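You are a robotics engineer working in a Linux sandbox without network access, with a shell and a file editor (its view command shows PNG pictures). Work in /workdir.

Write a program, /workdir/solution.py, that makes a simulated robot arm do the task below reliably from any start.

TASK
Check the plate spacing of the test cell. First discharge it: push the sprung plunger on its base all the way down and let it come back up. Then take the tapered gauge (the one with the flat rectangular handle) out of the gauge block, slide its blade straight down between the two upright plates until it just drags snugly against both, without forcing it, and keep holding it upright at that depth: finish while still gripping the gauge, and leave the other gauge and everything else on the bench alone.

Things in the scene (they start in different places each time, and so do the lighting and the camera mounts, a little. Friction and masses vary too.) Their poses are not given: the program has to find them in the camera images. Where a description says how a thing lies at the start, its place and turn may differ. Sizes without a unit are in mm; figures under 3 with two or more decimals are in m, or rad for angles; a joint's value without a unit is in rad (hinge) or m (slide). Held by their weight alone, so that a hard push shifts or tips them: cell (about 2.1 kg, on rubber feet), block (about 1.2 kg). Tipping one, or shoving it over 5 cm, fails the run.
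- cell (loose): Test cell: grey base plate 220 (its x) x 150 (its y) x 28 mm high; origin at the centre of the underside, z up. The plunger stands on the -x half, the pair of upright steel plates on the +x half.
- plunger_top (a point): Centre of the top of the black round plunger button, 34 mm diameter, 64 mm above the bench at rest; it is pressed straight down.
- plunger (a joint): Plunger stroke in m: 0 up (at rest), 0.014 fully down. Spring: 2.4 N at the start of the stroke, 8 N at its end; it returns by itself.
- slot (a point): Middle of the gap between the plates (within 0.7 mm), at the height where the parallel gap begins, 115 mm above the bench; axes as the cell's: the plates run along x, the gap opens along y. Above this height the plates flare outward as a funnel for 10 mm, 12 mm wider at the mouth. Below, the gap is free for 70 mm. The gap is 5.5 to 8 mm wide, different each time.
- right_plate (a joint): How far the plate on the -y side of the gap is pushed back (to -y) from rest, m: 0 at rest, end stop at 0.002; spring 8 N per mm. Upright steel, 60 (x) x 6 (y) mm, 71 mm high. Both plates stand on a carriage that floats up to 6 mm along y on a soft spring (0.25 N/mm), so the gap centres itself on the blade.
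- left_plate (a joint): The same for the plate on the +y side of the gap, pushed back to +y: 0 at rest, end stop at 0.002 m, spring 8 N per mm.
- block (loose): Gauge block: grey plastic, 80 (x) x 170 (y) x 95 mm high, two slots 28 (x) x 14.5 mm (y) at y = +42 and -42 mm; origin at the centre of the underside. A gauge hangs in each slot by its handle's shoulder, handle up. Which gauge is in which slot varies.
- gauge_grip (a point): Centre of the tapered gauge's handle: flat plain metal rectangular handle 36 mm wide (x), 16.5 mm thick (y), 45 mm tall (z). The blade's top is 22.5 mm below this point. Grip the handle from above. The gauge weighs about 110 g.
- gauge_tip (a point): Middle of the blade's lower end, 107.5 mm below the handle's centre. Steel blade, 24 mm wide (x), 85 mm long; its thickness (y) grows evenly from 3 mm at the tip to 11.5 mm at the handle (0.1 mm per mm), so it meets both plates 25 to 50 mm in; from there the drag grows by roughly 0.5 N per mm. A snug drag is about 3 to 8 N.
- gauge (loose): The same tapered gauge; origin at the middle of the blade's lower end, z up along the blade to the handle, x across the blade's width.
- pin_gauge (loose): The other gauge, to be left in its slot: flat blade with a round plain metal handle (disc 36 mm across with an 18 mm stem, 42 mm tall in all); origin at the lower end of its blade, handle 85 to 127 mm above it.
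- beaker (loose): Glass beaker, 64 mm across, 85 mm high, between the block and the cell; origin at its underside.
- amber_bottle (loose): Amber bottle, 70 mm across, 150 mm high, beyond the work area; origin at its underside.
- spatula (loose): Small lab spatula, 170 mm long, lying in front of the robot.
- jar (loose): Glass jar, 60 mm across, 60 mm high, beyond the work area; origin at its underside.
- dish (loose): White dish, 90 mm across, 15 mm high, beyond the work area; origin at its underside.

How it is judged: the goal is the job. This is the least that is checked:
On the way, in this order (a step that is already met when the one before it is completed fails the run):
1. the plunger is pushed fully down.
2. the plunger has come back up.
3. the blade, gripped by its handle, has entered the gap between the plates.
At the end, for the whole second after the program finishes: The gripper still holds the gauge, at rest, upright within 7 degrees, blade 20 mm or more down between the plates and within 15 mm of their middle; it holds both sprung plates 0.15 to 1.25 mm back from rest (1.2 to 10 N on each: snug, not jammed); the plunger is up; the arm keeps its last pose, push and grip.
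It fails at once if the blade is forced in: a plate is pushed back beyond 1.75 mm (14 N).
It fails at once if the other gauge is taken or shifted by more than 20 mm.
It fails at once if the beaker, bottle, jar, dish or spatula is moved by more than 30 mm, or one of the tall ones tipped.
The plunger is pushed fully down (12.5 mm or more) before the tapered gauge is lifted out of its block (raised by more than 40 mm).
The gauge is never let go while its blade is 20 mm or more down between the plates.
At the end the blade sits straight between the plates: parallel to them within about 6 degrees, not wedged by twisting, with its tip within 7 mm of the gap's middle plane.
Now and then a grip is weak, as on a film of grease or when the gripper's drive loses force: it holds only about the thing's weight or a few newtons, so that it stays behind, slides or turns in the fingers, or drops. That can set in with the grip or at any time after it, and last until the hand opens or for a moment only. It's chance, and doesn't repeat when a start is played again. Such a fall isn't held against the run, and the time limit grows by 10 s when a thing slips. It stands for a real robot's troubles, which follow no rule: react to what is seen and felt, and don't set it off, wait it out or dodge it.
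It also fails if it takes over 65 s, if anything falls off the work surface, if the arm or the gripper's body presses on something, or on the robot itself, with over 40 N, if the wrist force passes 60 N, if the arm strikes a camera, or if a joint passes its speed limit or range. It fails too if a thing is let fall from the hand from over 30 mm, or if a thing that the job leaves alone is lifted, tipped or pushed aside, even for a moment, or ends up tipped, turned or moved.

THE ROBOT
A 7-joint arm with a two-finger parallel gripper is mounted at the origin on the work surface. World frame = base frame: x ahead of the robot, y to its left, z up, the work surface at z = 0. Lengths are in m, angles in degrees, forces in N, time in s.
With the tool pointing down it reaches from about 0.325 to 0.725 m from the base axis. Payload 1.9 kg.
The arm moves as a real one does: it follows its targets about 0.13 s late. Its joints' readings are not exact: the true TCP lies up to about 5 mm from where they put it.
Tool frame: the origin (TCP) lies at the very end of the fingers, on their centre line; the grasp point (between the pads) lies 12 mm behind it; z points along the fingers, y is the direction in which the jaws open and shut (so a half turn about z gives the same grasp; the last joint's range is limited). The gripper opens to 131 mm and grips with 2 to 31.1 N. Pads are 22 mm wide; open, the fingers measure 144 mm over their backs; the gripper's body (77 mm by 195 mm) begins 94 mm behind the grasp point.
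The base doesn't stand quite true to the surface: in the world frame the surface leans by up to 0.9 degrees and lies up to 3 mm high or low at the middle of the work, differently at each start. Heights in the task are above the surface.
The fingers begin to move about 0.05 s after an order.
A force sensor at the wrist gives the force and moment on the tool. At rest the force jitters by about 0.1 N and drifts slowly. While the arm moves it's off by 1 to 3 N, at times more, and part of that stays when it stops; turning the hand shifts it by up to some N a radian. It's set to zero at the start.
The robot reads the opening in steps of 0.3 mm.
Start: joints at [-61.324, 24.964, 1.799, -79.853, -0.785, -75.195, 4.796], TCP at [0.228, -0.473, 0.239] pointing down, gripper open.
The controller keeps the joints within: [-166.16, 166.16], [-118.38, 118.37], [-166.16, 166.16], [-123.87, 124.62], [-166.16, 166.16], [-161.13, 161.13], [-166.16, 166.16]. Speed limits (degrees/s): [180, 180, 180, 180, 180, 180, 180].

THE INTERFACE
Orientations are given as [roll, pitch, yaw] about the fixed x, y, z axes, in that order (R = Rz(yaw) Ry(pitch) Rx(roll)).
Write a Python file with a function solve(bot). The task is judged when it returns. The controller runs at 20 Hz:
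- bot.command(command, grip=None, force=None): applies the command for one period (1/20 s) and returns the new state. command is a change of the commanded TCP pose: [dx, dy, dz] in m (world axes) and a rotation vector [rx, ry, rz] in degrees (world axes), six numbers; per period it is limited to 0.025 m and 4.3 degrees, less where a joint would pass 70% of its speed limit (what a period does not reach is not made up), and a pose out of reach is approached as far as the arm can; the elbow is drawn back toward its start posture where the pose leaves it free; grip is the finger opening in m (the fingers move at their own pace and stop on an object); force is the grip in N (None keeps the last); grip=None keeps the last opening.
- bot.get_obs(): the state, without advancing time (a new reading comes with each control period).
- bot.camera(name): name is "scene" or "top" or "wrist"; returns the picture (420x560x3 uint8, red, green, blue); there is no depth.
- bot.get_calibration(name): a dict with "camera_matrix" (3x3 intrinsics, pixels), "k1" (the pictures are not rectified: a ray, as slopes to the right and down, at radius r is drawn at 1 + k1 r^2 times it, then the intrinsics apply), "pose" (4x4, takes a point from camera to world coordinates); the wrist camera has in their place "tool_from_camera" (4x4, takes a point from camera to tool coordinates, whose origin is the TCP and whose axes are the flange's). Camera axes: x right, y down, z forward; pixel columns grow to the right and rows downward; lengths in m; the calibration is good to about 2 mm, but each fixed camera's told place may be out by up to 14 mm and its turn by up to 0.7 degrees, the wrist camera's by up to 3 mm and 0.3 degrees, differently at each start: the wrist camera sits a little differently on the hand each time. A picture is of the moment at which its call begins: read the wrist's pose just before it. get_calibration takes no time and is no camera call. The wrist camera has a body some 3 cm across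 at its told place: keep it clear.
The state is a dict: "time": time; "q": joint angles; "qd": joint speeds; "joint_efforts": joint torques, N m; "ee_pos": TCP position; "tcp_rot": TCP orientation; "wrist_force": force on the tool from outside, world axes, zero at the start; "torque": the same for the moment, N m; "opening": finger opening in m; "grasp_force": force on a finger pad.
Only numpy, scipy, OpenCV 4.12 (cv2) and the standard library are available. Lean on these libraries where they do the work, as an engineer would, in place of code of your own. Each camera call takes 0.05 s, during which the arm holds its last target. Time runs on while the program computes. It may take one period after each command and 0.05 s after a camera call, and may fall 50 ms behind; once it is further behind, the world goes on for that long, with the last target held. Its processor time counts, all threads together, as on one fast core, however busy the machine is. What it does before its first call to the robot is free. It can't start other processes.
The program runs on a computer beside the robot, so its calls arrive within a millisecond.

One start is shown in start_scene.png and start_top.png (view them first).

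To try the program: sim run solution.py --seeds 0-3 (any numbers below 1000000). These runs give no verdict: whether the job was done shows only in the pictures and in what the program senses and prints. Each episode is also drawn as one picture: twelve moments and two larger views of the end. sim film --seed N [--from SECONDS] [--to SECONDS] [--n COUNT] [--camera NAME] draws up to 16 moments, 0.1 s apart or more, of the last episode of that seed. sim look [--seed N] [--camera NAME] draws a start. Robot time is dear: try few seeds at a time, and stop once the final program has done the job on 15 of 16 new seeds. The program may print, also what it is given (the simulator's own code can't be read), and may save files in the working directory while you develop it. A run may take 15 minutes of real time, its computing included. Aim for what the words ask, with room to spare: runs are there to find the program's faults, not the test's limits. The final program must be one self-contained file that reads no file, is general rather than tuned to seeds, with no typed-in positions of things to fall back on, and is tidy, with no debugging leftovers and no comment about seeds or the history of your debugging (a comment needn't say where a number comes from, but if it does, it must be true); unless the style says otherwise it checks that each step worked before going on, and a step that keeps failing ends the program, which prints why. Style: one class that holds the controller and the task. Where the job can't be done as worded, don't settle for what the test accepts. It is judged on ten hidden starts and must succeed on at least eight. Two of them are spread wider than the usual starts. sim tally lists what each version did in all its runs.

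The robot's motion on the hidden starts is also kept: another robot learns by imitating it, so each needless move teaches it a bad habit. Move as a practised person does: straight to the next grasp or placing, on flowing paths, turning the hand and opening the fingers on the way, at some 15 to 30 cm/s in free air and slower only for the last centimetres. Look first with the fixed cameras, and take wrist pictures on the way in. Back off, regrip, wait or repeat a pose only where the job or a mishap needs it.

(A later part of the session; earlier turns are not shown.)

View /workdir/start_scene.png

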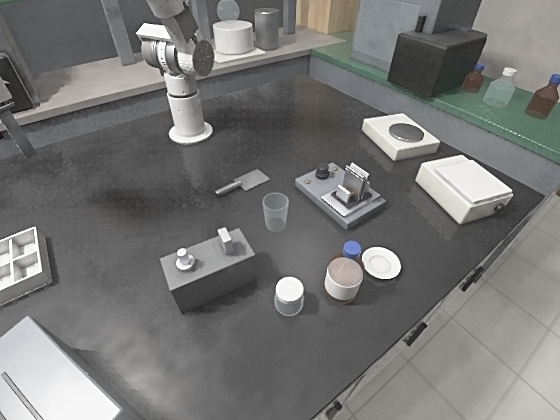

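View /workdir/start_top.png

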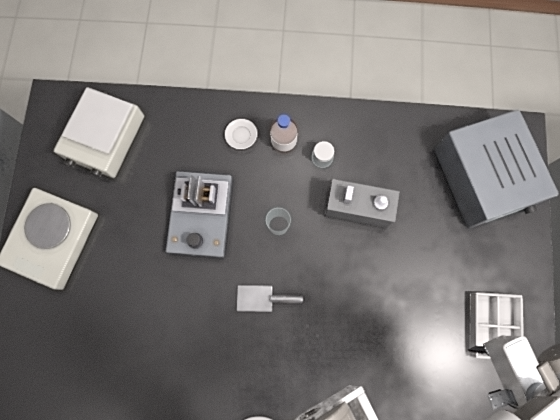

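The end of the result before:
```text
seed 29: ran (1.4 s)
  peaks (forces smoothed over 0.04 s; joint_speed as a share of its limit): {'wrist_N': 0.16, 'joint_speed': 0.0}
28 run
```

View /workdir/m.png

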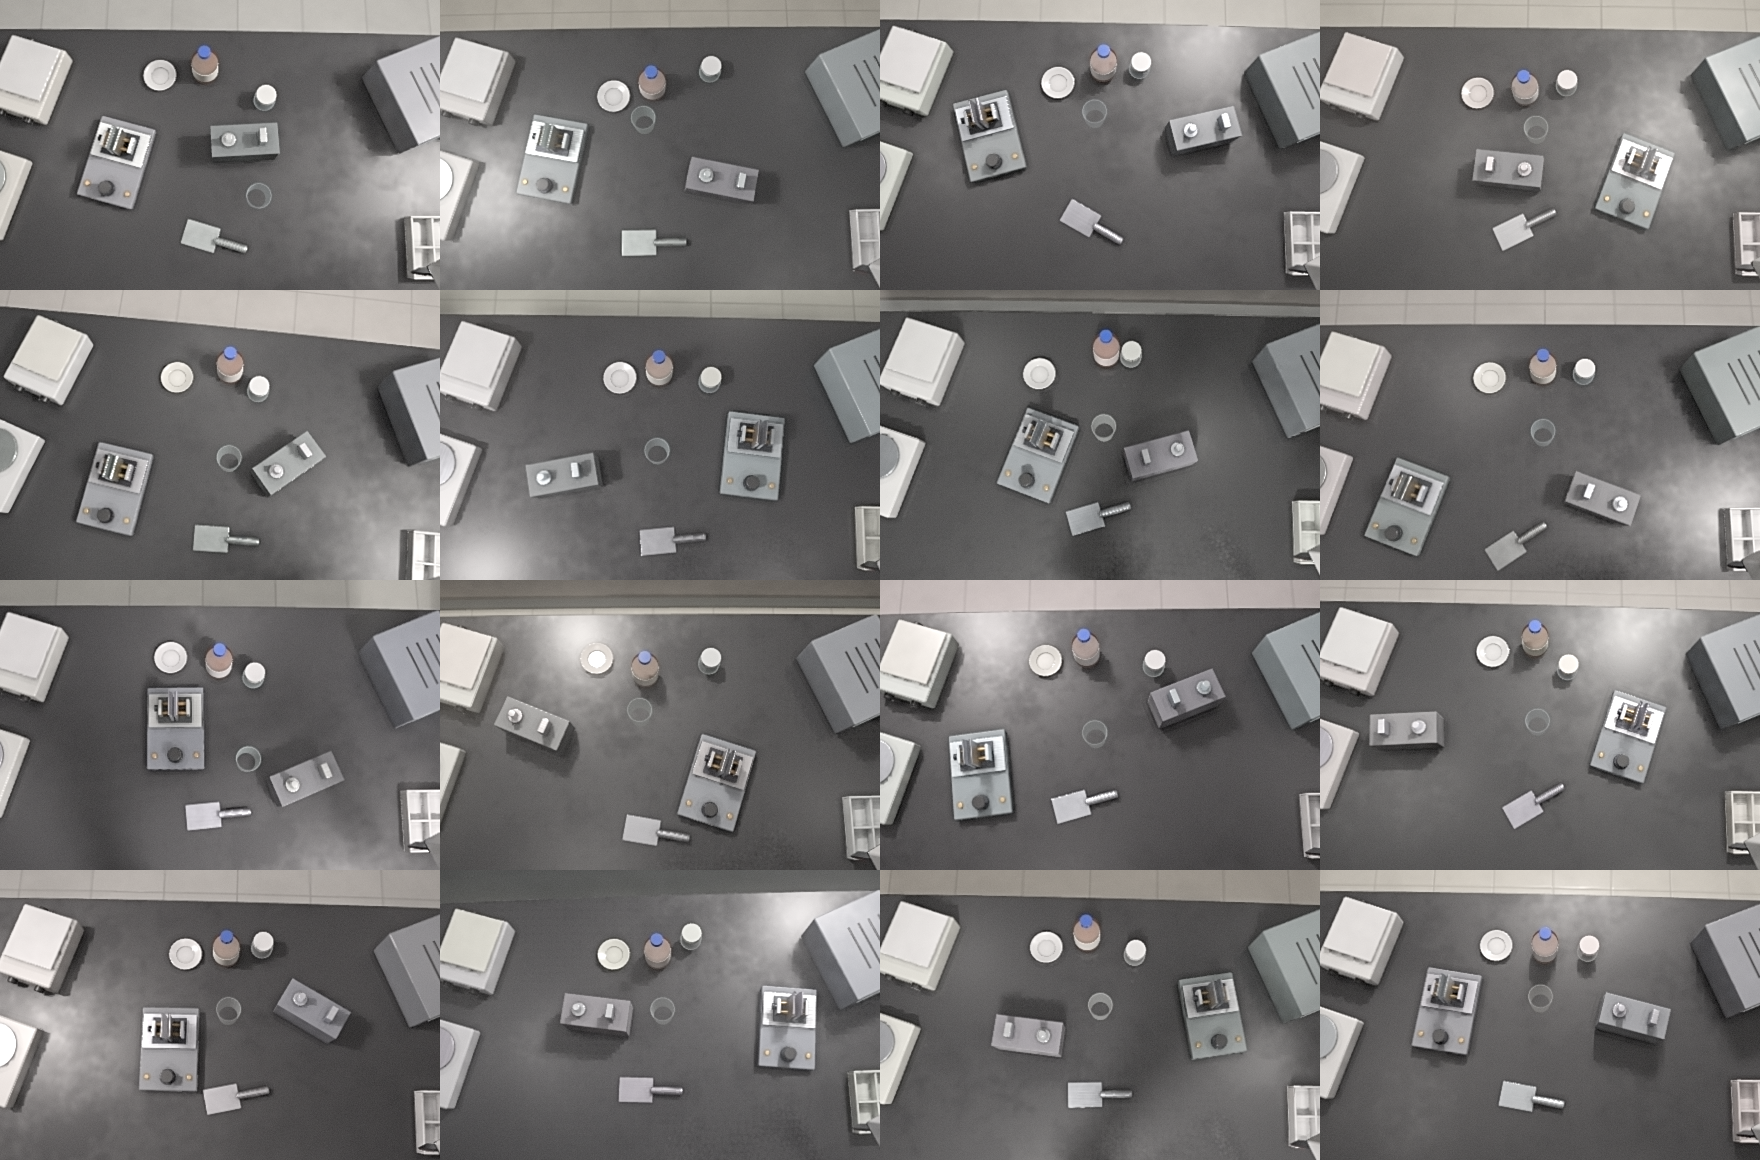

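```bash
cd /workdir; cat > vis.py <<'E'
from types import SimpleNamespace

import cv2
import numpy as np
from scipy.spatial.transform import Rotation

MM = 0.001
UP = np.array([0.0, 0.0, 1.0])


def frame(position=(0, 0, 0), rotvec=(0, 0, 0)):
    """4x4 transform from a position and a rotation vector in radians."""
    out = np.eye(4)
    out[:3, :3] = Rotation.from_rotvec(rotvec).as_matrix()
    out[:3, 3] = position
    return out


def apply(transform, points):
    return np.asarray(points) @ transform[:3, :3].T + transform[:3, 3]


def heading(transform):
    return np.arctan2(transform[1, 0], transform[0, 0])


def shape(boxes, cylinders=(), lines=(), spacing=5.0):
    """Edge points, their tangents and the occluding boxes of a thing given in mm.

    A box is (x0, x1, y0, y1, z0, z1), a cylinder (x, y, radius, z0, z1), a line a pair of points.
    """
    lines = [np.array(line, float) for line in lines]
    solids = [np.reshape(box, (3, 2)).T.astype(float) for box in boxes]
    for low, high in solids:
        for axis in range(3):
            for corner in np.ndindex(2, 2):
                start = np.where(np.insert(corner, axis, 0), high, low)
                lines.append(np.array([start, np.where(np.arange(3) == axis, high, start)]))
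    points, tangents = [], []
    for start, end in lines:
        length = np.linalg.norm(end - start)
        count = max(1, round(length / spacing))
        points.append(start + np.outer((np.arange(count) + 0.5) / count, end - start))
        tangents.append(np.tile((end - start) / length, (count, 1)))
    for x, y, radius, z0, z1 in cylinders:
        turn = np.linspace(0, 2 * np.pi, max(10, round(2 * np.pi * radius / spacing)), endpoint=False)
        points.append(np.c_[x + radius * np.cos(turn), y + radius * np.sin(turn), 0 * turn + z1])
        tangents.append(np.c_[-np.sin(turn), np.cos(turn), 0 * turn])
        inner = 0.72 * radius
        solids.append(np.array([[x - inner, y - inner, z0], [x + inner, y + inner, z1]]))
    return SimpleNamespace(points=np.vstack(points) * MM, tangents=np.vstack(tangents),
                           solids=np.array(solids) * MM)


CELL = shape(
    boxes=[(-110, 110, -75, 75, 0, 28), (0, 90, -70, 70, 28, 38), (10, 80, -45, 45, 38, 44),
           (25, 65, 33, 40, 44, 80), (25, 65, -40, -33, 44, 80)],
    cylinders=[(-75, 0, 17, 28, 64), (-76, 56, 6, 28, 34), (-76, -56, 6, 28, 34)],
    lines=[((15, 12, 126), (75, 12, 126)), ((15, -12, 126), (75, -12, 126))], spacing=6)
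CELL.solids = np.vstack([CELL.solids, np.array([[[15, -11, 44], [75, 11, 124]]]) * MM])
BLOCK = shape(boxes=[(-40, 40, -85, 85, 0, 95), (-18, 18, 33.75, 50.25, 95, 140)],
              cylinders=[(0, -42, 18, 95, 103), (0, -42, 9, 103, 137)], spacing=4)


class V:
    def make_view(self, image, cal, tool=None, opening=0):
        grey = cv2.GaussianBlur(cv2.cvtColor(image, cv2.COLOR_RGB2GRAY).astype(np.float32), (0, 0), 0.8)
        pose = cal["pose"] if tool is None else tool @ cal["tool_from_camera"]
        return SimpleNamespace(image=image, grey=grey, field=self.edge_field(grey), pose=pose, tool=tool, opening=opening,
                               matrix=np.array(cal["camera_matrix"]), k1=cal["k1"])

    @staticmethod
    def edge_field(grey):
        """Edge direction as a doubled angle, of length near 1 on any clear edge."""
        gx, gy = (cv2.Sobel(grey, cv2.CV_32F, *d, scale=1 / 8) for d in ((1, 0), (0, 1)))
        norm = gx * gx + gy * gy + 9
        return (gx * gx - gy * gy) / norm, 2 * gx * gy / norm

    @staticmethod
    def project(view, points):
        local = (points - view.pose[:3, 3]) @ view.pose[:3, :3]
        slope = local[..., :2] / np.maximum(local[..., 2:], 0.01)
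        slope = slope * (1 + view.k1 * np.minimum((slope ** 2).sum(-1, keepdims=True), 4))
        return slope * view.matrix.diagonal()[:2] + view.matrix[:2, 2]

    @staticmethod
    def hidden(eye, points, solids):
        """Which points lie behind any of the boxes, seen from the eye."""
        ray = (points - eye)[:, None] + 1e-9
        near, far = (solids[:, 0] + 0.1 * MM - eye) / ray, (solids[:, 1] - 0.1 * MM - eye) / ray
        enter, leave = np.minimum(near, far).max(2), np.maximum(near, far).min(2)
        return ((enter < leave) & (enter < 1) & (leave > 0)).any(1)

    def outline(self, view, model, pose):
        """The model's edge points in sight (own frame), with their pixels and image normals."""
        eye = view.pose[:3, 3]
        world = apply(pose, model.points)
        pixels = self.project(view, world)
        along = self.project(view, apply(pose, model.points + model.tangents * MM)) - pixels
        size = np.linalg.norm(along, axis=1)
        seen = ~self.hidden(apply(np.linalg.inv(pose), eye), model.points, model.solids)
        seen &= (pixels > 4).all(1) & (pixels < np.array(view.grey.shape[::-1]) - 5).all(1)
        seen &= size > 0.25 * size.max()
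        if view.tool is not None:
            half = view.opening / 2
            hand = np.array([[[-13 * MM, half - MM, -0.11], [13 * MM, half + 8 * MM, MM]],
                             [[-13 * MM, -half - 8 * MM, -0.11], [13 * MM, MM - half, MM]],
                             [[-0.04, -0.1, -0.13], [0.022, 0.1, -0.1]]])
            to_tool = np.linalg.inv(view.tool)
            seen &= ~self.hidden(apply(to_tool, eye), apply(to_tool, world), hand)
        normals = along[seen, ::-1] * (1, -1) / size[seen, None]
        return model.points[seen], pixels[seen], normals

    @staticmethod
    def sample(image, pixels):
        return cv2.remap(image, pixels.astype(np.float32), None, cv2.INTER_LINEAR, borderMode=cv2.BORDER_REPLICATE)

    def agreement(self, view, pixels, normals):
        """Mean agreement (-1 to 1) of the picture's edges with each row of model pixels."""
        nx, ny = normals.T
        return (self.sample(view.field[0], pixels) @ (nx * nx - ny * ny)
                + self.sample(view.field[1], pixels) @ (2 * nx * ny)) / len(normals)

    def search(self, view, model, pose, reach, turns=(0,)):
        """Best pose on a level grid within reach of the given one, and its score."""
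        best = (-1.0, pose)
        step = 2.0 * np.linalg.norm(pose[:3, 3] - view.pose[:3, 3]) / view.matrix[0, 0]
        ticks = np.arange(-int(reach / step), int(reach / step) + 1) * step
        shifts = np.stack(np.meshgrid(ticks, ticks), -1).reshape(-1, 2).astype(np.float32)
        for turn in turns:
            trial = frame(pose[:3, 3], UP * turn) @ frame(-pose[:3, 3]) @ pose
            points, pixels, normals = (part[::2] for part in self.outline(view, model, trial))
            if len(points) < 10:
                continue
            world = apply(trial, points)
            slopes = np.array([(self.project(view, world + axis * MM) - pixels) / MM for axis in np.eye(3)[:2]], np.float32)
            moved = (shifts @ slopes.reshape(2, -1)).reshape(len(shifts), -1, 2) + pixels.astype(np.float32)
            scores = self.agreement(view, moved, normals)
            if scores.max() > best[0]:
                best = (scores.max(), frame([*shifts[scores.argmax()], 0]) @ trial)
        return best[1], best[0]

    def refine(self, view, model, pose, spread, prior=None, ranges=(4, 3, 2, 2)):
        """Fit the model's edges to the picture; spread is the prior's deviation on each own axis."""
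        prior = pose if prior is None else prior
        delta = np.linalg.inv(prior) @ pose
        state = np.r_[delta[:3, 3], Rotation.from_matrix(delta[:3, :3]).as_rotvec()]
        place = lambda s: prior @ frame(s[:3], s[3:])
        points, _, normals = self.outline(view, model, pose)
        if len(points) < 10:
            return pose, 0.0
        pixels_at = lambda s: self.project(view, apply(place(s), points))
        jacobian = np.stack([((pixels_at(state + e) - pixels_at(state)) * normals).sum(1) / 1e-4
                             for e in np.eye(6) * 1e-4], 1)
        stiffness = np.diag(4 / np.square(spread))
        rows = np.arange(len(points))
        for span in ranges:
            offsets = np.arange(-span - 1, span + 1.1, 0.5)
            profile = self.sample(view.grey, pixels_at(state)[:, None] + offsets[:, None] * normals[:, None])
            slope = np.abs(profile[:, 2:] - profile[:, :-2])
            left, mid, right = slope[:, :-2], slope[:, 1:-1], slope[:, 2:]
            merit = ((mid >= left) & (mid > right)) * np.sqrt(mid) * np.exp(-(offsets[2:-2] / span) ** 2)
            k = merit.argmax(1)
            left, mid, right = left[rows, k], mid[rows, k], right[rows, k]
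            error = offsets[k + 2] + 0.25 * (right - left) / np.maximum(2 * mid - left - right, 1e-3)
            trust = (merit[rows, k] > 0) * mid ** 2 / (mid ** 2 + 16)
            change = np.zeros(6)
            for _ in range(3):
                weighted = jacobian.T * trust / (1 + ((error - jacobian @ change) / (0.35 * span)) ** 2)
                change = np.linalg.solve(weighted @ jacobian + stiffness, weighted @ error - stiffness @ state)
            state = state + change
        return place(state), float(self.agreement(view, pixels_at(state)[None], normals)[0])

    def rectangles(self, view, size, height, count):
        """Poses of the likeliest level rectangles of a size within the arm's reach."""
        pitch, cells = 3 * MM, 400
        centre = np.array([0.5, 0.0])
        ticks = (np.arange(cells) - cells / 2) * pitch
        x, y = np.meshgrid(ticks + centre[0], ticks + centre[1])
        plan = self.sample(view.grey, self.project(view, np.dstack([x, y, 0 * x + height])))
        cos2, sin2 = self.edge_field(plan)
        half_x, half_y = (round(side / 2 / pitch) for side in size)
        best, best_turn = np.zeros_like(plan), np.zeros_like(plan)
        for degrees in range(-90, 90, 3):
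            turn = np.radians(degrees)
            warp = cv2.getRotationMatrix2D((cells / 2, cells / 2), degrees, 1)
            match = cv2.warpAffine(cv2.addWeighted(cos2, np.cos(2 * turn), sin2, np.sin(2 * turn), 0), warp, plan.shape)
            ends = cv2.sqrt(np.maximum(cv2.blur(match, (1, 2 * half_y + 1)), 0))
            sides = cv2.sqrt(np.maximum(-cv2.blur(match, (2 * half_x + 1, 1)), 0))
            score = np.roll(ends, half_x, 1) + np.roll(ends, -half_x, 1) + np.roll(sides, half_y, 0) + np.roll(sides, -half_y, 0)
            score = cv2.warpAffine(score, warp, plan.shape, flags=cv2.WARP_INVERSE_MAP)
            best_turn[score > best] = turn
            best = np.maximum(best, score)
        radius = np.hypot(x, y)
        best[(radius < 0.28) | (radius > 0.8) | (x < 0.15) | (best < cv2.dilate(best, np.ones((9, 9))))] = 0
        return [frame([x.flat[i], y.flat[i], 0], UP * best_turn.flat[i]) for i in np.argsort(-best, None)[:count]]

LEVEL = np.array([.03,.03,.004,.008,.008,.2])
E
cat > t1.py <<'E'
from vis import *
import glob,pickle,time
cv2.setNumThreads(1)
v=V();tiles=[]
def draw(view,m,p,sc=3,half=60):
    pts,px,n=v.outline(view,m,p);c=px.mean(0).astype(int)
    im=cv2.resize(cv2.getRectSubPix(view.image[...,::-1].copy(),(2*half+1,2*half+1),tuple(map(float,c))),None,fx=sc,fy=sc,interpolation=cv2.INTER_CUBIC)
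    for q in px: cv2.circle(im,tuple(np.round((q-c+half+.5)*sc-.5).astype(int)),1,(0,0,255),-1)
    return im
if __name__=='__main__':
  for k,f in enumerate(sorted(glob.glob('starts/*'))):
    d=pickle.load(open(f,'rb'));t=time.process_time()
    top=v.make_view(d['top'],d['cal_top']);sc=v.make_view(d['scene'],d['cal_scene'])
    s=''
    for m,size,h in((CELL,(.22,.15),.028),(BLOCK,(.08,.17),.095)):
        res=[]
        for i,c in enumerate(v.rectangles(top,size,h,5)):
            for fl in(0,np.pi):
                p,s1=v.refine(top,m,c@frame(rotvec=UP*fl),LEVEL)
                p2,s2=v.search(sc,m,p,.035);p2,s2=v.refine(sc,m,p2,LEVEL)
                res.append((s1+s2,s1,s2,i,p,p2))
        res.sort(key=lambda r:-r[0]);b=res[0]
        fl=[r for r in res[1:] if r[3]==b[3]][0];ot=[r for r in res if r[3]!=b[3]][0]
        s+=' | #%d %.2f %.2f flip %.2f %.2f other %.2f %.2f  %s %4.0f d%s'%(b[3],b[1],b[2],fl[1],fl[2],ot[1],ot[2],(b[4][:2,3]*1e3).round(),np.degrees(heading(b[4])),((b[5]-b[4])[:2,3]*1e3).round())
        if k<10: tiles+=[draw(top,m,b[4]),draw(sc,m,b[5])]
    print(k,'%.2f'%(time.process_time()-t),s)
  cv2.imwrite('m.png',np.vstack([np.hstack(tiles[i*4:i*4+4]) for i in range(4)]))
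E
OMP_NUM_THREADS=1 OPENBLAS_NUM_THREADS=1 python3 t1.py
```

View /workdir/m.png

```text
0 0.63  | #0 0.75 0.63 flip 0.45 0.45 other 0.22 0.33  [524. 297.]   20 d[ 14. -20.] | #0 0.85 0.68 flip 0.67 0.54 other 0.39 0.68  [494. -84.]    3 d[ 16. -21.]
1 0.83  | #0 0.82 0.66 flip 0.47 0.37 other 0.82 0.66  [ 472. -285.]  -23 d[-19.  -2.] | #0 0.69 0.50 flip 0.58 0.44 other 0.37 0.30  [569. 359.] -174 d[-26.  10.]
2 0.80  | #0 0.82 0.59 flip 0.43 0.30 other 0.54 0.58  [602. 115.]    4 d[-3.  9.] | #0 0.74 0.82 flip 0.58 0.55 other 0.14 0.36  [ 606. -276.]  178 d[-1. 12.]
3 0.80  | #0 0.73 0.69 flip 0.45 0.32 other 0.27 0.68  [ 485. -338.]  -19 d[-12.   8.] | #0 0.75 0.65 flip 0.66 0.50 other 0.13 0.36  [620. 211.]  -24 d[-20.   4.]
4 0.80  | #0 0.78 0.59 flip 0.44 0.32 other 0.26 0.36  [ 594. -145.]  -20 d[-0. -0.] | #1 0.87 0.57 flip 0.72 0.41 other 0.87 0.57  [520. 136.]  -35 d[-6.  4.]
5 0.81  | #0 0.86 0.55 flip 0.48 0.24 other 0.23 0.42  [508. 151.]  -11 d[-3. -1.] | #0 0.87 0.66 flip 0.67 0.46 other 0.28 0.16  [ 539. -126.]  164 d[ 2. -4.]
6 0.68  | #0 0.76 0.55 flip 0.42 0.24 other 0.31 0.35  [538. 259.]  -12 d[-4. 10.] | #0 0.76 0.76 flip 0.60 0.58 other 0.33 0.76  [ 603. -134.] -178 d[-6.  8.]
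7 0.47  | #0 0.77 0.65 flip 0.47 0.31 other 0.25 0.47  [ 550. -264.]   -5 d[4. 7.] | #0 0.80 0.55 flip 0.66 0.46 other 0.13 0.38  [531. 300.]   -2 d[-1. 11.]
8 0.67  | #0 0.83 0.62 flip 0.46 0.30 other 0.27 0.34  [ 502. -201.]   13 d[14.  5.] | #0 0.88 0.68 flip 0.68 0.59 other 0.12 0.44  [560. 209.] -174 d[14. -1.]
9 0.49  | #0 0.80 0.57 flip 0.43 0.31 other 0.25 0.41  [514. 292.]   12 d[-29.   4.] | #0 0.74 0.74 flip 0.62 0.56 other 0.28 0.24  [ 708. -176.]   19 d[-23.  -0.]
10 0.51  | #0 0.83 0.63 flip 0.48 0.33 other 0.30 0.37  [ 564. -218.]  -16 d[2. 9.] | #0 0.81 0.61 flip 0.71 0.50 other 0.41 0.50  [542. 178.]   18 d[ 1. 12.]
11 0.57  | #0 0.75 0.62 flip 0.46 0.34 other 0.37 0.15  [ 400. -307.]  -21 d[ 6. -8.] | #0 0.83 0.62 flip 0.69 0.48 other 0.41 0.61  [595. 310.]  -25 d[ 7. -8.]
12 0.59  | #0 0.83 0.65 flip 0.44 0.30 other 0.32 0.46  [562. 260.]  -15 d[  4. -12.] | #0 0.81 0.77 flip 0.65 0.58 other 0.30 0.33  [606. -77.] -177 d[ 7. -9.]
13 0.52  | #0 0.78 0.62 flip 0.43 0.31 other 0.48 0.61  [582. 289.]  -11 d[-18.  -7.] | #0 0.76 0.66 flip 0.59 0.45 other 0.19 0.31  [ 511. -159.]  168 d[-17.  -6.]
14 0.61  | #0 0.76 0.71 flip 0.39 0.43 other 0.29 0.39  [604. 288.]   17 d[-5. -2.] | #0 0.67 0.79 flip 0.55 0.63 other 0.33 0.80  [ 626. -278.] -165 d[-5. -5.]
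15 0.49  | #0 0.77 0.68 flip 0.42 0.41 other 0.26 0.38  [ 505. -249.]  -20 d[-5. -5.] | #0 0.80 0.61 flip 0.61 0.48 other 0.23 0.47  [521.  84.]   -5 d[-1. -6.]
16 0.46  | #0 0.81 0.64 flip 0.45 0.29 other 0.22 0.29  [441. 255.]   -7 d[16. 16.] | #0 0.82 0.71 flip 0.71 0.56 other 0.33 0.16  [ 546. -191.] -140 d[14. 18.]
17 0.45  | #0 0.79 0.69 flip 0.46 0.30 other 0.28 0.39  [ 536. -232.]   -6 d[21. -9.] | #0 0.73 0.64 flip 0.58 0.52 other 0.14 0.39  [470. 254.] -168 d[17. -9.]
18 0.45  | #0 0.79 0.56 flip 0.47 0.25 other 0.26 0.39  [532. 170.]  -19 d[ 5. -3.] | #0 0.81 0.64 flip 0.68 0.53 other 0.27 0.32  [ 529. -150.]   17 d[ 4. -2.]
19 0.46  | #0 0.80 0.62 flip 0.47 0.25 other 0.19 0.32  [434. 335.]  -20 d[-25.  -1.] | #0 0.76 0.70 flip 0.60 0.50 other 0.31 0.71  [ 453. -170.]  -20 d[-16. -12.]
20 0.45  | #0 0.87 0.58 flip 0.41 0.26 other 0.26 0.36  [586.  79.]    1 d[4. 6.] | #0 0.73 0.67 flip 0.66 0.50 other 0.43 0.67  [ 446. -257.] -157 d[1. 9.]
21 0.44  | #0 0.84 0.65 flip 0.44 0.32 other 0.21 0.34  [ 478. -170.]  -19 d[-17. -13.] | #0 0.69 0.69 flip 0.62 0.56 other 0.33 0.32  [631. 302.]  156 d[-23.  -9.]
22 0.45  | #0 0.76 0.56 flip 0.42 0.32 other 0.24 0.40  [479. 310.]    7 d[-4.  5.] | #0 0.74 0.74 flip 0.62 0.56 other 0.18 0.31  [ 663. -229.]   21 d[-6. 12.]
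23 0.45  | #0 0.72 0.71 flip 0.42 0.40 other 0.47 0.71  [ 563. -264.]  -18 d[-7. 16.] | #0 0.71 0.69 flip 0.57 0.54 other 0.26 0.69  [563. 326.]    4 d[-10.  17.]
24 0.51  | #0 0.87 0.60 flip 0.45 0.28 other 0.34 0.38  [505. 153.]    0 d[  8. -12.] | #0 0.78 0.71 flip 0.54 0.54 other 0.37 0.40  [ 608. -216.]  150 d[  9. -11.]
25 0.54  | #0 0.70 0.64 flip 0.38 0.36 other 0.38 0.64  [ 537. -360.]   -5 d[ 2. -4.] | #0 0.76 0.75 flip 0.55 0.62 other 0.19 0.32  [574. 146.]  172 d[11. -2.]
26 0.54  | #0 0.72 0.67 flip 0.41 0.25 other 0.17 0.44  [ 588. -306.]    9 d[21.  4.] | #0 0.82 0.63 flip 0.69 0.49 other 0.31 0.31  [520. 179.]   -6 d[16.  0.]
27 0.55  | #0 0.78 0.65 flip 0.41 0.32 other 0.31 0.36  [602. 247.]   -8 d[-4. 12.] | #0 0.67 0.79 flip 0.54 0.65 other 0.32 0.79  [ 587. -248.]  166 d[-3. 14.]
28 0.77  | #0 0.76 0.69 flip 0.46 0.37 other 0.28 0.34  [ 540. -250.]  -21 d[-3.  1.] | #0 0.85 0.72 flip 0.62 0.60 other 0.25 0.38  [513. 151.] -150 d[ 4. -0.]
29 0.80  | #0 0.77 0.72 flip 0.43 0.30 other 0.26 0.40  [ 606. -299.]  -10 d[  8. -10.] | #0 0.65 0.74 flip 0.58 0.59 other 0.20 0.28  [599. 192.]    0 d[17. -8.]
```

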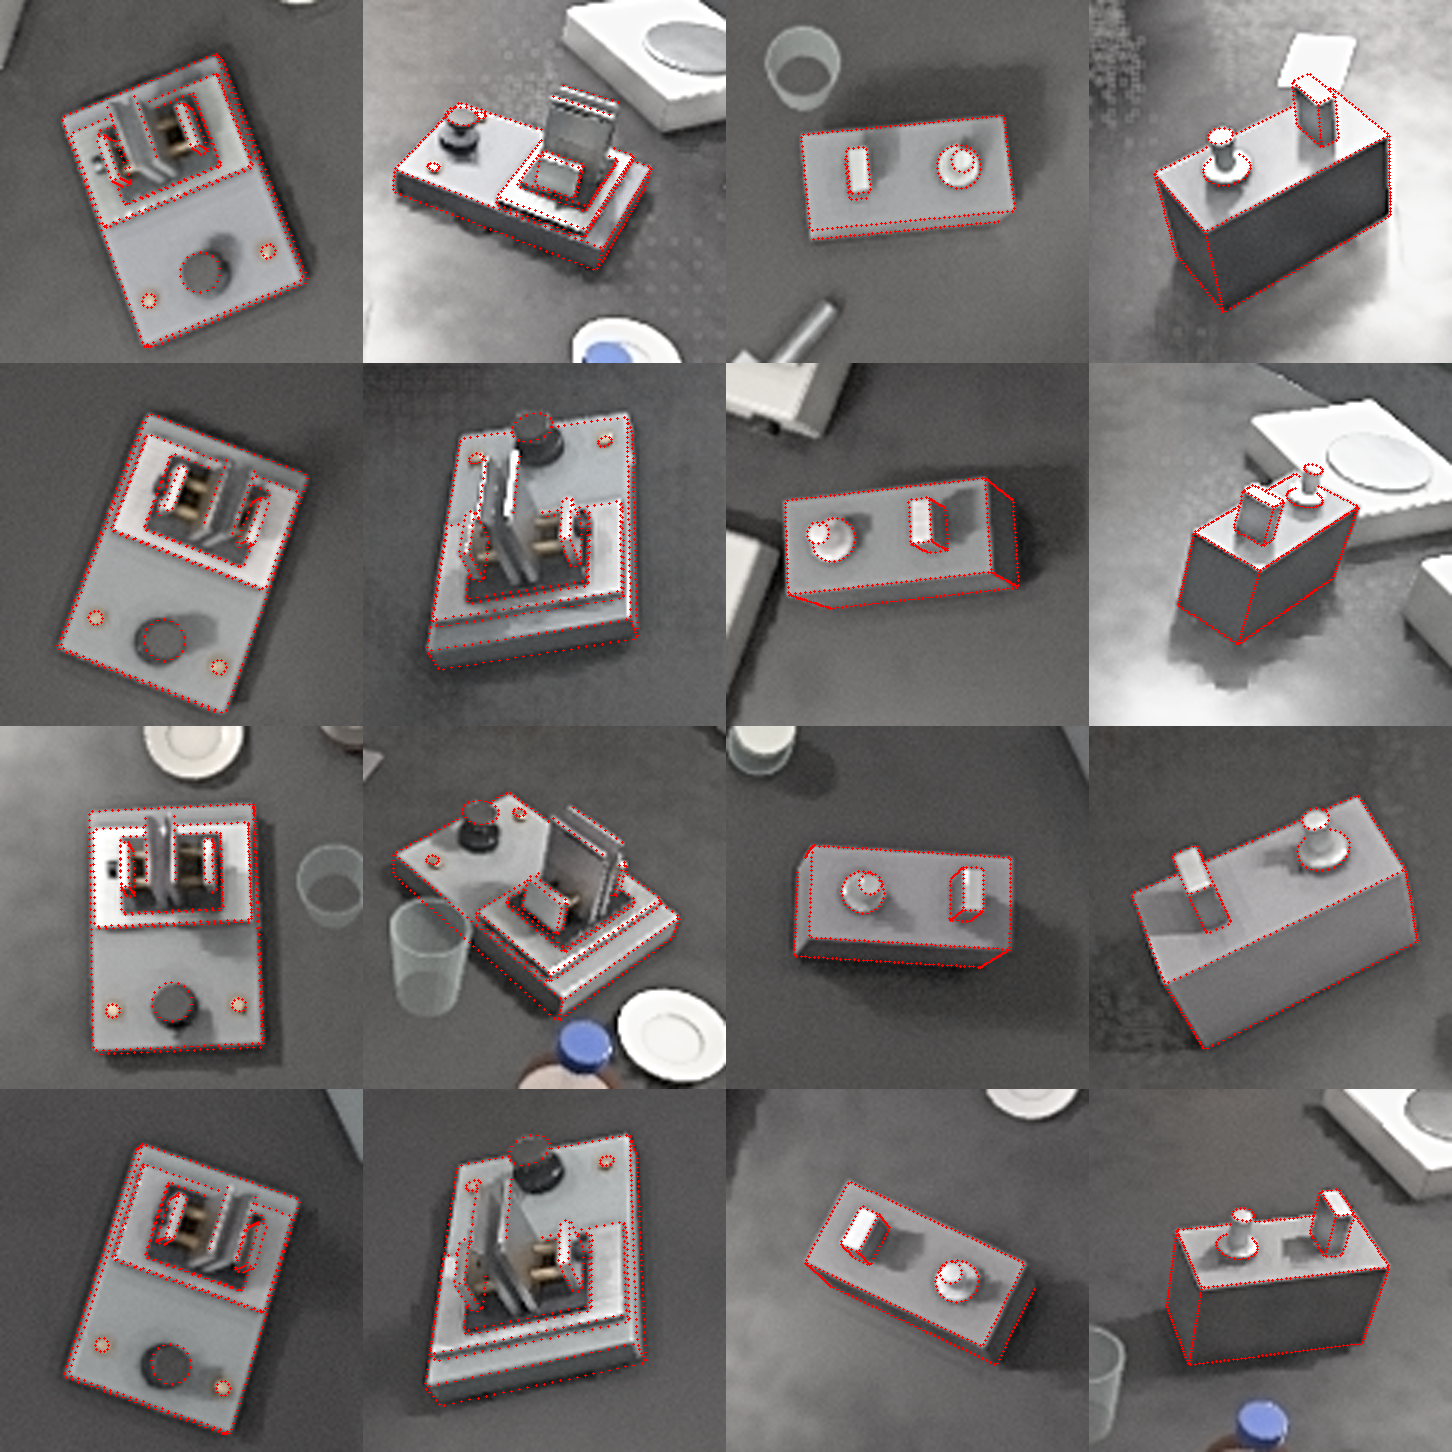

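```bash
cd /workdir; cat > t2.py <<'E'
from t1 import *
np.set_printoptions(precision=2,suppress=True)
d=pickle.load(open('data/p2.pkl','rb'))
def toolT(o):
    T=np.eye(4);T[:3,:3]=Rotation.from_euler('xyz',o['tcp_rot'],degrees=True).as_matrix();T[:3,3]=o['ee_pos'];return T
for i in range(2,12):
    n,o,c,im=d[i];t=time.process_time()
    w=v.make_view(im,c,toolT(o),o['opening'])
    m,p=(CELL,frame([.472,-.285,0],UP*np.radians(-23))) if i<9 else (BLOCK,frame([.569,.359,0],UP*np.radians(-174)))
    p,s=v.search(w,m,p,.03,(-.03,0,.03));p,s2=v.refine(w,m,p,LEVEL)
    print(i,'%.3f'%(time.process_time()-t),round(s,2),round(s2,2),p[:3,3]*1e3,Rotation.from_matrix(p[:3,:3]).as_euler('xyz',degrees=True))
    f=im.astype(float);red=((f[...,0]>1.3*f[...,1]+3)&(f[...,0]>1.3*f[...,2]+3)&(f[...,1]<1.25*f[...,2]+5)).astype(np.uint8)
    n,l,st,ce=cv2.connectedComponentsWithStats(cv2.morphologyEx(red,cv2.MORPH_CLOSE,np.ones((3,3))))
    ii=np.argsort(-st[1:,4])[:2]+1
    r=cv2.undistortPoints(ce[ii][None],w.matrix,np.array([w.k1,0,0,0]))[:,0];C=c['tool_from_camera'];dr=np.c_[r,np.ones(len(r))]@C[:3,:3].T
    P=C[:3,3]+dr*((-.018-C[2,3])/dr[:,2:]);print('   pads',st[ii,4],P[:,:2].ravel()*1e3,P[:,1].mean()*1e3)
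    if i in(3,7,9,11):tiles.append(draw(w,m,p,3,130))
cv2.imwrite('m.png',np.vstack([np.hstack(tiles[i*2:i*2+2]) for i in range(2)]))
E
OMP_NUM_THREADS=1 OPENBLAS_NUM_THREADS=1 python3 t2.py
```

View /workdir/m.png

```text
2 0.030 0.79 0.89 [ 463.8  -288.08   -0.16] [  0.04   0.02 -22.07]
   pads [3254 2908] [-15.98 -80.72 -17.53  78.84] -0.938887523894337
3 0.026 0.78 0.87 [ 462.7  -288.12   -0.45] [ -0.21   0.15 -21.96]
   pads [3096 2744] [-15.91 -81.21 -16.46  77.88] -1.6640341646361607
4 0.021 0.84 0.88 [ 463.45 -288.43    0.41] [ -0.24   0.13 -22.04]
   pads [3104 2755] [-15.62 -80.88 -16.96  78.26] -1.3099334269374014
5 0.022 0.79 0.84 [ 463.93 -291.67    0.53] [  0.01   0.13 -22.04]
   pads [3219 2859] [-16.72 -81.81 -16.75  78.11] -1.8501660831926405
6 0.024 0.78 0.9 [ 463.8  -288.33    0.49] [ -0.09  -0.01 -22.02]
   pads [836   1] [-21.23  -3.96  90.31  -0.2 ] -2.0812957275698016
7 0.027 0.78 0.83 [ 463.64 -288.25    0.9 ] [ -0.21  -0.03 -21.97]
   pads [732  45] [-23.74  -4.39   4.33  -0.26] -2.3239033010058345
8 0.020 0.8 0.91 [ 463.96 -288.25    0.25] [  0.06   0.   -22.05]
   pads [820  45] [-22.43  -4.13   4.71  -0.05] -2.091808329841544
9 0.013 0.57 0.79 [556.35 354.67   8.6 ] [  -0.19    0.29 -173.34]
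   pads [1616  684] [-15.18 -32.53 -20.37  31.65] -0.4392824040451333
10 0.015 0.5 0.76 [556.35 354.56   9.15] [   0.04    0.26 -173.32]
   pads [1700  662] [-15.52 -32.64 -20.68  31.61] -0.5148127767858404
11 0.013 0.6 0.59 [554.91 358.53   2.9 ] [  -0.06    0.36 -173.37]
   pads [1688  700] [-16.02 -32.96 -19.59  31.46] -0.750071402101652
```

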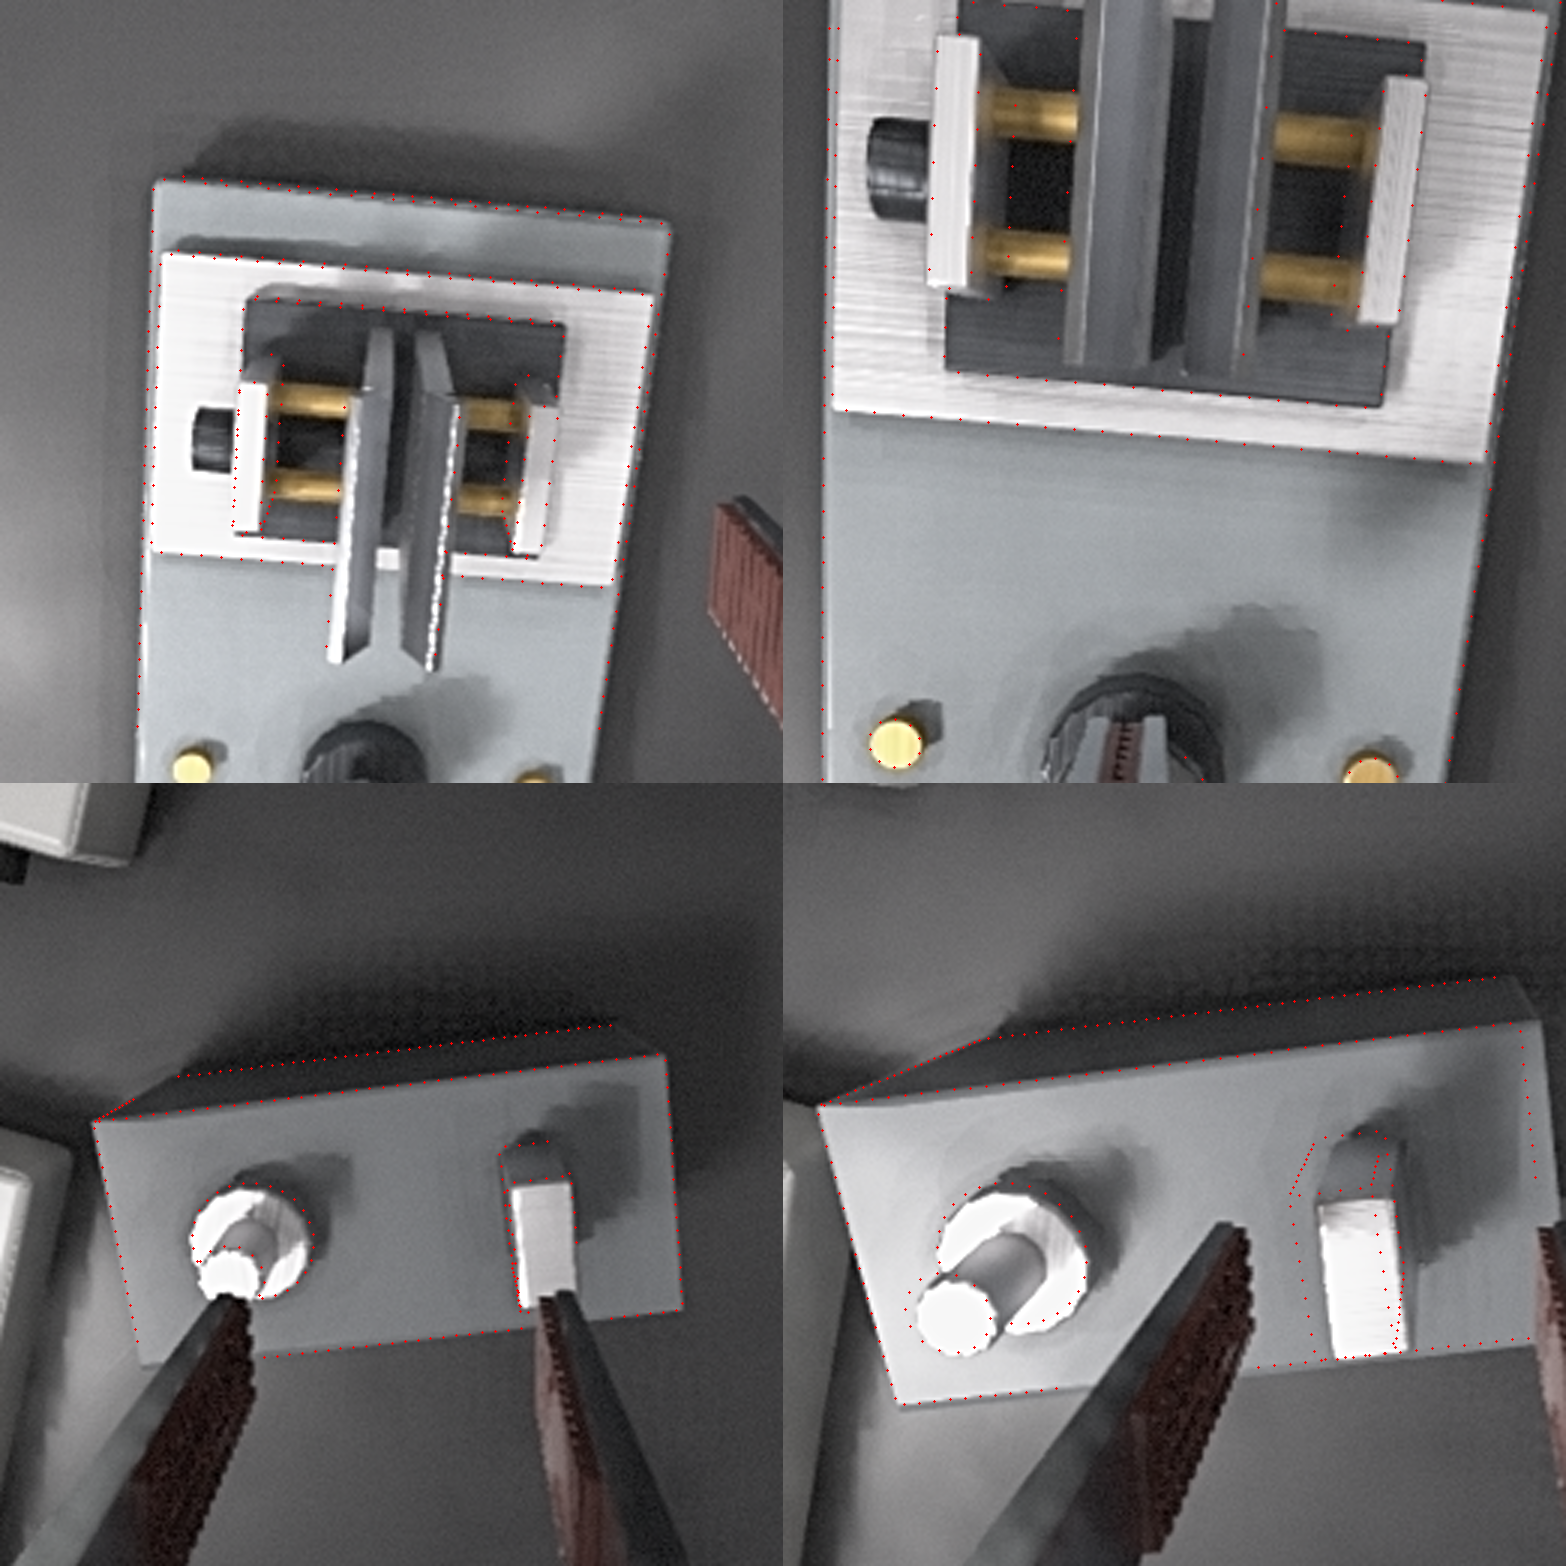

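```bash
cd /workdir; python3 - <<'E'
s=open('vis.py').read()
s=s[:s.index('LEVEL = np')]
s=s.replace("def search(self, view, model, pose, reach, turns=(0,)):","def search(self, view, model, pose, reach, rises=(0,)):")
s=s.replace("""        for turn in turns:
            trial = frame(pose[:3, 3], UP * turn) @ frame(-pose[:3, 3]) @ pose
""","""        for rise in rises:
            trial = frame(UP * rise) @ pose
""")
open('vis.py','w').write(s+'LEVEL = np.array([.03,.03,.008,.008,.008,.2])\n')
E
cat > ctl.py <<'E'

DT=0.05
class C(V):
    def __init__(self, bot):
        self.bot=bot; self.obs=bot.get_obs(); self.strokes=[]; self.clock=0; self.grip=None
        self.wrist=bot.get_calibration('wrist')
    def tool(self):
        return frame(self.obs['ee_pos'],Rotation.from_euler('xyz',self.obs['tcp_rot'],degrees=True).as_rotvec())
    def picture(self,name):
        self.obs=self.bot.get_obs()
        if name!='wrist': return self.make_view(self.bot.camera(name),self.bot.get_calibration(name))
        return self.make_view(self.bot.camera(name),self.wrist,self.tool(),self.obs['opening'])
    def stroke(self,delta,speed=.3,delay=0,ramp=.4,least=0):
        delta=np.r_[delta,np.zeros(6-len(delta))]
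        cruise=max(np.linalg.norm(delta[:3])/speed,np.linalg.norm(delta[3:])/50,ramp,least-ramp)
        self.strokes.append((self.clock+delay,cruise,ramp,delta));self.goal=self.goal+delta
        return delay+cruise+ramp
    def step(self,periods=1.0):
        self.clock+=DT*periods
        self.strokes=[s for s in self.strokes if self.clock<sum(s[:3])]
        want=self.goal.copy()
        for t0,cruise,ramp,delta in self.strokes:
            def area(t):
                u=np.clip(t/ramp,0,1);return ramp*(u**3-u**4/2)+max(t-ramp,0)
            t=self.clock-t0
            want-=delta*(1-(area(t)-area(t-cruise))/cruise)
        R=lambda p:Rotation.from_euler('xyz',p[3:],degrees=True)
        self.obs=self.bot.command(np.r_[want[:3]-self.target[:3],(R(want)*R(self.target).inv()).as_rotvec(degrees=True)],grip=self.grip,force=30)
        self.target=want
    def run(self,T):
        end=self.clock+T
        while self.clock<end-1e-6:self.step()
    def finish(self):
        while self.strokes:self.step()
    def glance(self):
        self.step(1.5);v=self.picture('wrist');self.clock+=DT/2;return v
    def track(self,model,pose,reach):
        v=self.glance()
        p,_=self.search(v,model,pose,reach,(-.01,-.005,0,.005,.01) if reach>.01 else (0,));p,s=self.refine(v,model,p,LEVEL)
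        print('%.2f'%self.obs['time'],'track %.2f'%s,(p[:3,3]*1e3).round(1),Rotation.from_matrix(p[:3,:3]).as_euler('xyz',degrees=True).round(1))
        return p
    def aim(self,pose,point):
        p=apply(pose,point);yaw=np.degrees(heading(pose));rad=np.degrees(np.arctan2(p[1],p[0]))
        return np.r_[p,180,0,rad+(yaw-rad+90)%180-90]
    def survey(self):
        top,sc=self.picture('top'),self.picture('scene');out=[]
        for m,size,h in((CELL,(.22,.15),.028),(BLOCK,(.08,.17),.095)):
            res=[]
            for c in self.rectangles(top,size,h,2):
                for fl in(0,np.pi):
                    p,s1=self.refine(top,m,c@frame(rotvec=UP*fl),LEVEL)
                    p2,s2=self.search(sc,m,p,.035);p2,s2=self.refine(sc,m,p2,LEVEL)
                    res.append((s1+s2,frame([*(p+p2)[:2,3]/2,0],UP*heading(p))))
            out.append(max(res,key=lambda r:r[0])[1])
        return out
    def job(self):
        self.picture('wrist')
        cell,block=self.survey()
        print(self.obs['ee_pos']);self.obs=self.bot.command(np.zeros(6));print(self.obs['time'],self.obs['ee_pos'])
        self.run0=[self.bot.command(np.zeros(6))['ee_pos'] for i in range(8)];self.obs=self.bot.get_obs();print(np.array(self.run0).round(4))
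        self.goal=np.r_[self.obs['ee_pos'],self.obs['tcp_rot']];self.goal[3]%=360;self.target=self.goal.copy()
        H=np.array([1,1,0,1,1,1]);self.grip=0
        PL=[-.075,0,.064]
        g=self.aim(cell,PL);T=self.stroke((g-self.goal)*H)
        self.stroke(UP*(g[2]+.02-self.goal[2]),.25,T-.55)
        self.run(T-.4)
        for reach in(.025,.006):
            cell=self.track(CELL,cell,reach);g=self.aim(cell,PL)+[0,0,.008,0,0,0];self.stroke(g-self.goal,ramp=.3);self.run(.3)
        self.finish();f0=self.obs['wrist_force'][2]
        while self.obs['wrist_force'][2]-f0<13 and self.goal[2]>g[2]-.035:
            self.goal[2]-=DT*np.clip((13-self.obs['wrist_force'][2]+f0)*.002,.005,.025);self.step()
        self.run(.3)
        GR=[0,.042,.102]
        self.stroke(UP*.02,.05,ramp=.2);self.stroke(UP*(.2-self.goal[2]),.25,.4);self.run(.8);self.grip=.05
        g=self.aim(block,GR);T=self.stroke((g-self.goal)*H);self.run(T-.5)
        block=self.track(BLOCK,block,.025);g=self.aim(block,GR);self.stroke((g-self.goal)*H,ramp=.3);self.stroke(UP*(g[2]-self.goal[2]),.15,.3);self.run(.45)
        block=self.track(BLOCK,block,.006);g=self.aim(block,GR);self.stroke((g-self.goal),ramp=.2);self.finish();self.run(.15);self.glance()
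        self.grip=0;self.run(.8);self.glance()
        self.stroke(UP*.16,.2);self.run(.5);self.glance();self.run(.35);self.glance()
        SL=[.045,0,.115+.092+.02]
        g=self.aim(cell,SL);T=self.stroke((g-self.goal)*H);self.run(T/2);self.glance();self.run(T/2-.4)
        cell=self.track(CELL,cell,.012);g=self.aim(cell,SL);self.stroke(g-self.goal,ramp=.35);self.run(.4)
        cell=self.track(CELL,cell,.006);g=self.aim(cell,SL);self.stroke(g-self.goal,ramp=.2);self.finish();f0=self.obs['wrist_force'][2]
        while self.obs['wrist_force'][2]-f0<5.2 and self.goal[2]>g[2]-.088:
            self.goal[2]-=DT*(.04 if self.goal[2]>g[2]-.038 else .015);self.step()
        self.run(1);self.glance()
def solve(bot): C(bot).job()
E
cat > rec.py <<'E'

_solve=solve
def solve(bot):
    import pickle,time
    class B:
        log=[];pics=[]
        def command(s,c,grip=None,force=None):
            o=bot.command(c,grip=grip,force=force);s.log.append((np.array(c),grip,o));return o
        def get_obs(s):return bot.get_obs()
        def get_calibration(s,n):return bot.get_calibration(n)
        def camera(s,n):
            o=bot.get_obs();im=bot.camera(n);s.pics.append((n,o,bot.get_calibration(n),im));return im
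    b=B();b.log=[];b.pics=[]
    try:_solve(b)
    finally:
        f='/workdir/data/r_%d.pkl'%int(time.time()*10);pickle.dump((b.log,b.pics),open(f,'wb'));print(f)
E
cat vis.py ctl.py rec.py > dev.py; sim run dev.py --seeds 0-2; python3 -c "import matplotlib"
```

```text
seed 0: ran (19.78 s, 0.38 s of it while the program computed)
  peaks (forces smoothed over 0.04 s; joint_speed as a share of its limit): {'wrist_N': 17.95, 'joint_speed': 0.28}
  printed:
    [ 0.22761716 -0.47015333  0.23625963]
    0.5833 [ 0.22760468 -0.4701629   0.23625898]
    [[ 0.2276 -0.4701  0.2363]
     [ 0.2277 -0.4702  0.2363]
     [ 0.2276 -0.4702  0.2363]
     [ 0.2276 -0.4702  0.2363]
     [ 0.2276 -0.4701  0.2363]
     [ 0.2276 -0.4702  0.2363]
     [ 0.2276 -0.4702  0.2363]
     [ 0.2276 -0.4702  0.2363]]
    1.98 track 0.92 [ 464.2 -287.3    0.6] [  0.   -0.1 -22.1]
    2.38 track 0.89 [ 464.3 -287.8    0.8] [ -0.1  -0.1 -22. ]
    7.48 track 0.72 [555.3 354.4   7.7] [-3.000e-01 -1.000e-01 -1.733e+02]
    8.03 track 0.77 [556.3 354.4   9.5] [  -0.2    0.2 -173.4]
    13.33 track 0.87 [ 463.9 -288.    -0. ] [  0.1  -0.  -22.1]
    13.83 track 0.87 [ 4.631e+02 -2.880e+02 -3.000e-01] [ -0.1   0.1 -22.1]
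    /workdir/data/r_17992192732.pkl
seed 1: ran (19.68 s, 0.33 s of it while the program computed)
  peaks (forces smoothed over 0.04 s; joint_speed as a share of its limit): {'wrist_N': 16.84, 'joint_speed': 0.25}
  printed:
    [ 0.22854967 -0.47214589  0.23363011]
    0.5333 [ 0.22853539 -0.47217794  0.23364828]
    [[ 0.2285 -0.4722  0.2337]
     [ 0.2285 -0.4721  0.2336]
     [ 0.2286 -0.4721  0.2336]
     [ 0.2285 -0.4722  0.2337]
     [ 0.2285 -0.4722  0.2336]
     [ 0.2285 -0.4722  0.2336]
     [ 0.2285 -0.4722  0.2336]
     [ 0.2285 -0.4722  0.2336]]
    3.58 track 0.83 [5.352e+02 2.808e+02 4.000e-01] [ 0.  -0.1 20.5]
    3.98 track 0.85 [ 5.349e+02  2.803e+02 -3.000e-01] [ 0.  -0.1 20.7]
    8.23 track 0.68 [ 504.7 -103.     4.2] [-0.2  0.2  3. ]
    8.78 track 0.72 [ 504.7 -103.7    4. ] [-0.1 -0.1  3. ]
    13.28 track 0.83 [534.9 279.   -1.8] [-0.2  0.1 20.7]
    13.78 track 0.83 [534.9 278.9  -1.1] [-0.4  0.1 20.6]
    /workdir/data/r_17992192753.pkl
seed 2: ran (19.99 s, 0.29 s of it while the program computed)
  peaks (forces smoothed over 0.04 s; joint_speed as a share of its limit): {'wrist_N': 16.04, 'joint_speed': 0.29}
  printed:
    [ 0.22874424 -0.47205432  0.23363153]
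    0.4917 [ 0.22877593 -0.47204048  0.23360853]
    [[ 0.2288 -0.4721  0.2336]
     [ 0.2287 -0.4721  0.2337]
     [ 0.2288 -0.4721  0.2336]
     [ 0.2288 -0.4721  0.2336]
     [ 0.2288 -0.4721  0.2337]
     [ 0.2288 -0.4721  0.2336]
     [ 0.2288 -0.4721  0.2336]
     [ 0.2288 -0.4721  0.2336]]
    1.89 track 0.87 [ 471.4 -342.1   -4.9] [ -0.2  -0.1 -18.6]
    2.29 track 0.90 [ 471.  -343.    -6.3] [ -0.4  -0.1 -18.8]
    7.49 track 0.79 [607.1 206.1   3.7] [  0.2  -0.2 -24.2]
    8.04 track 0.79 [606.8 205.9   3.6] [  0.3  -0.4 -24.1]
    13.34 track 0.82 [ 470.3 -344.3   -5.9] [ -0.5  -0.2 -18.8]
    13.84 track 0.84 [ 470.1 -343.5   -6.7] [ -0.5  -0.2 -18.9]
    /workdir/data/r_17992192776.pkl
seed 0 drawn, picture: /workdir/pics/film_34_0.png
seed 1 drawn, picture: /workdir/pics/film_34_1.png
seed 2 drawn, picture: /workdir/pics/film_34_2.png
3 run
Traceback (most recent call last):
  File "<string>", line 1, in <module>
    import matplotlib
ModuleNotFoundError: No module named 'matplotlib'
```

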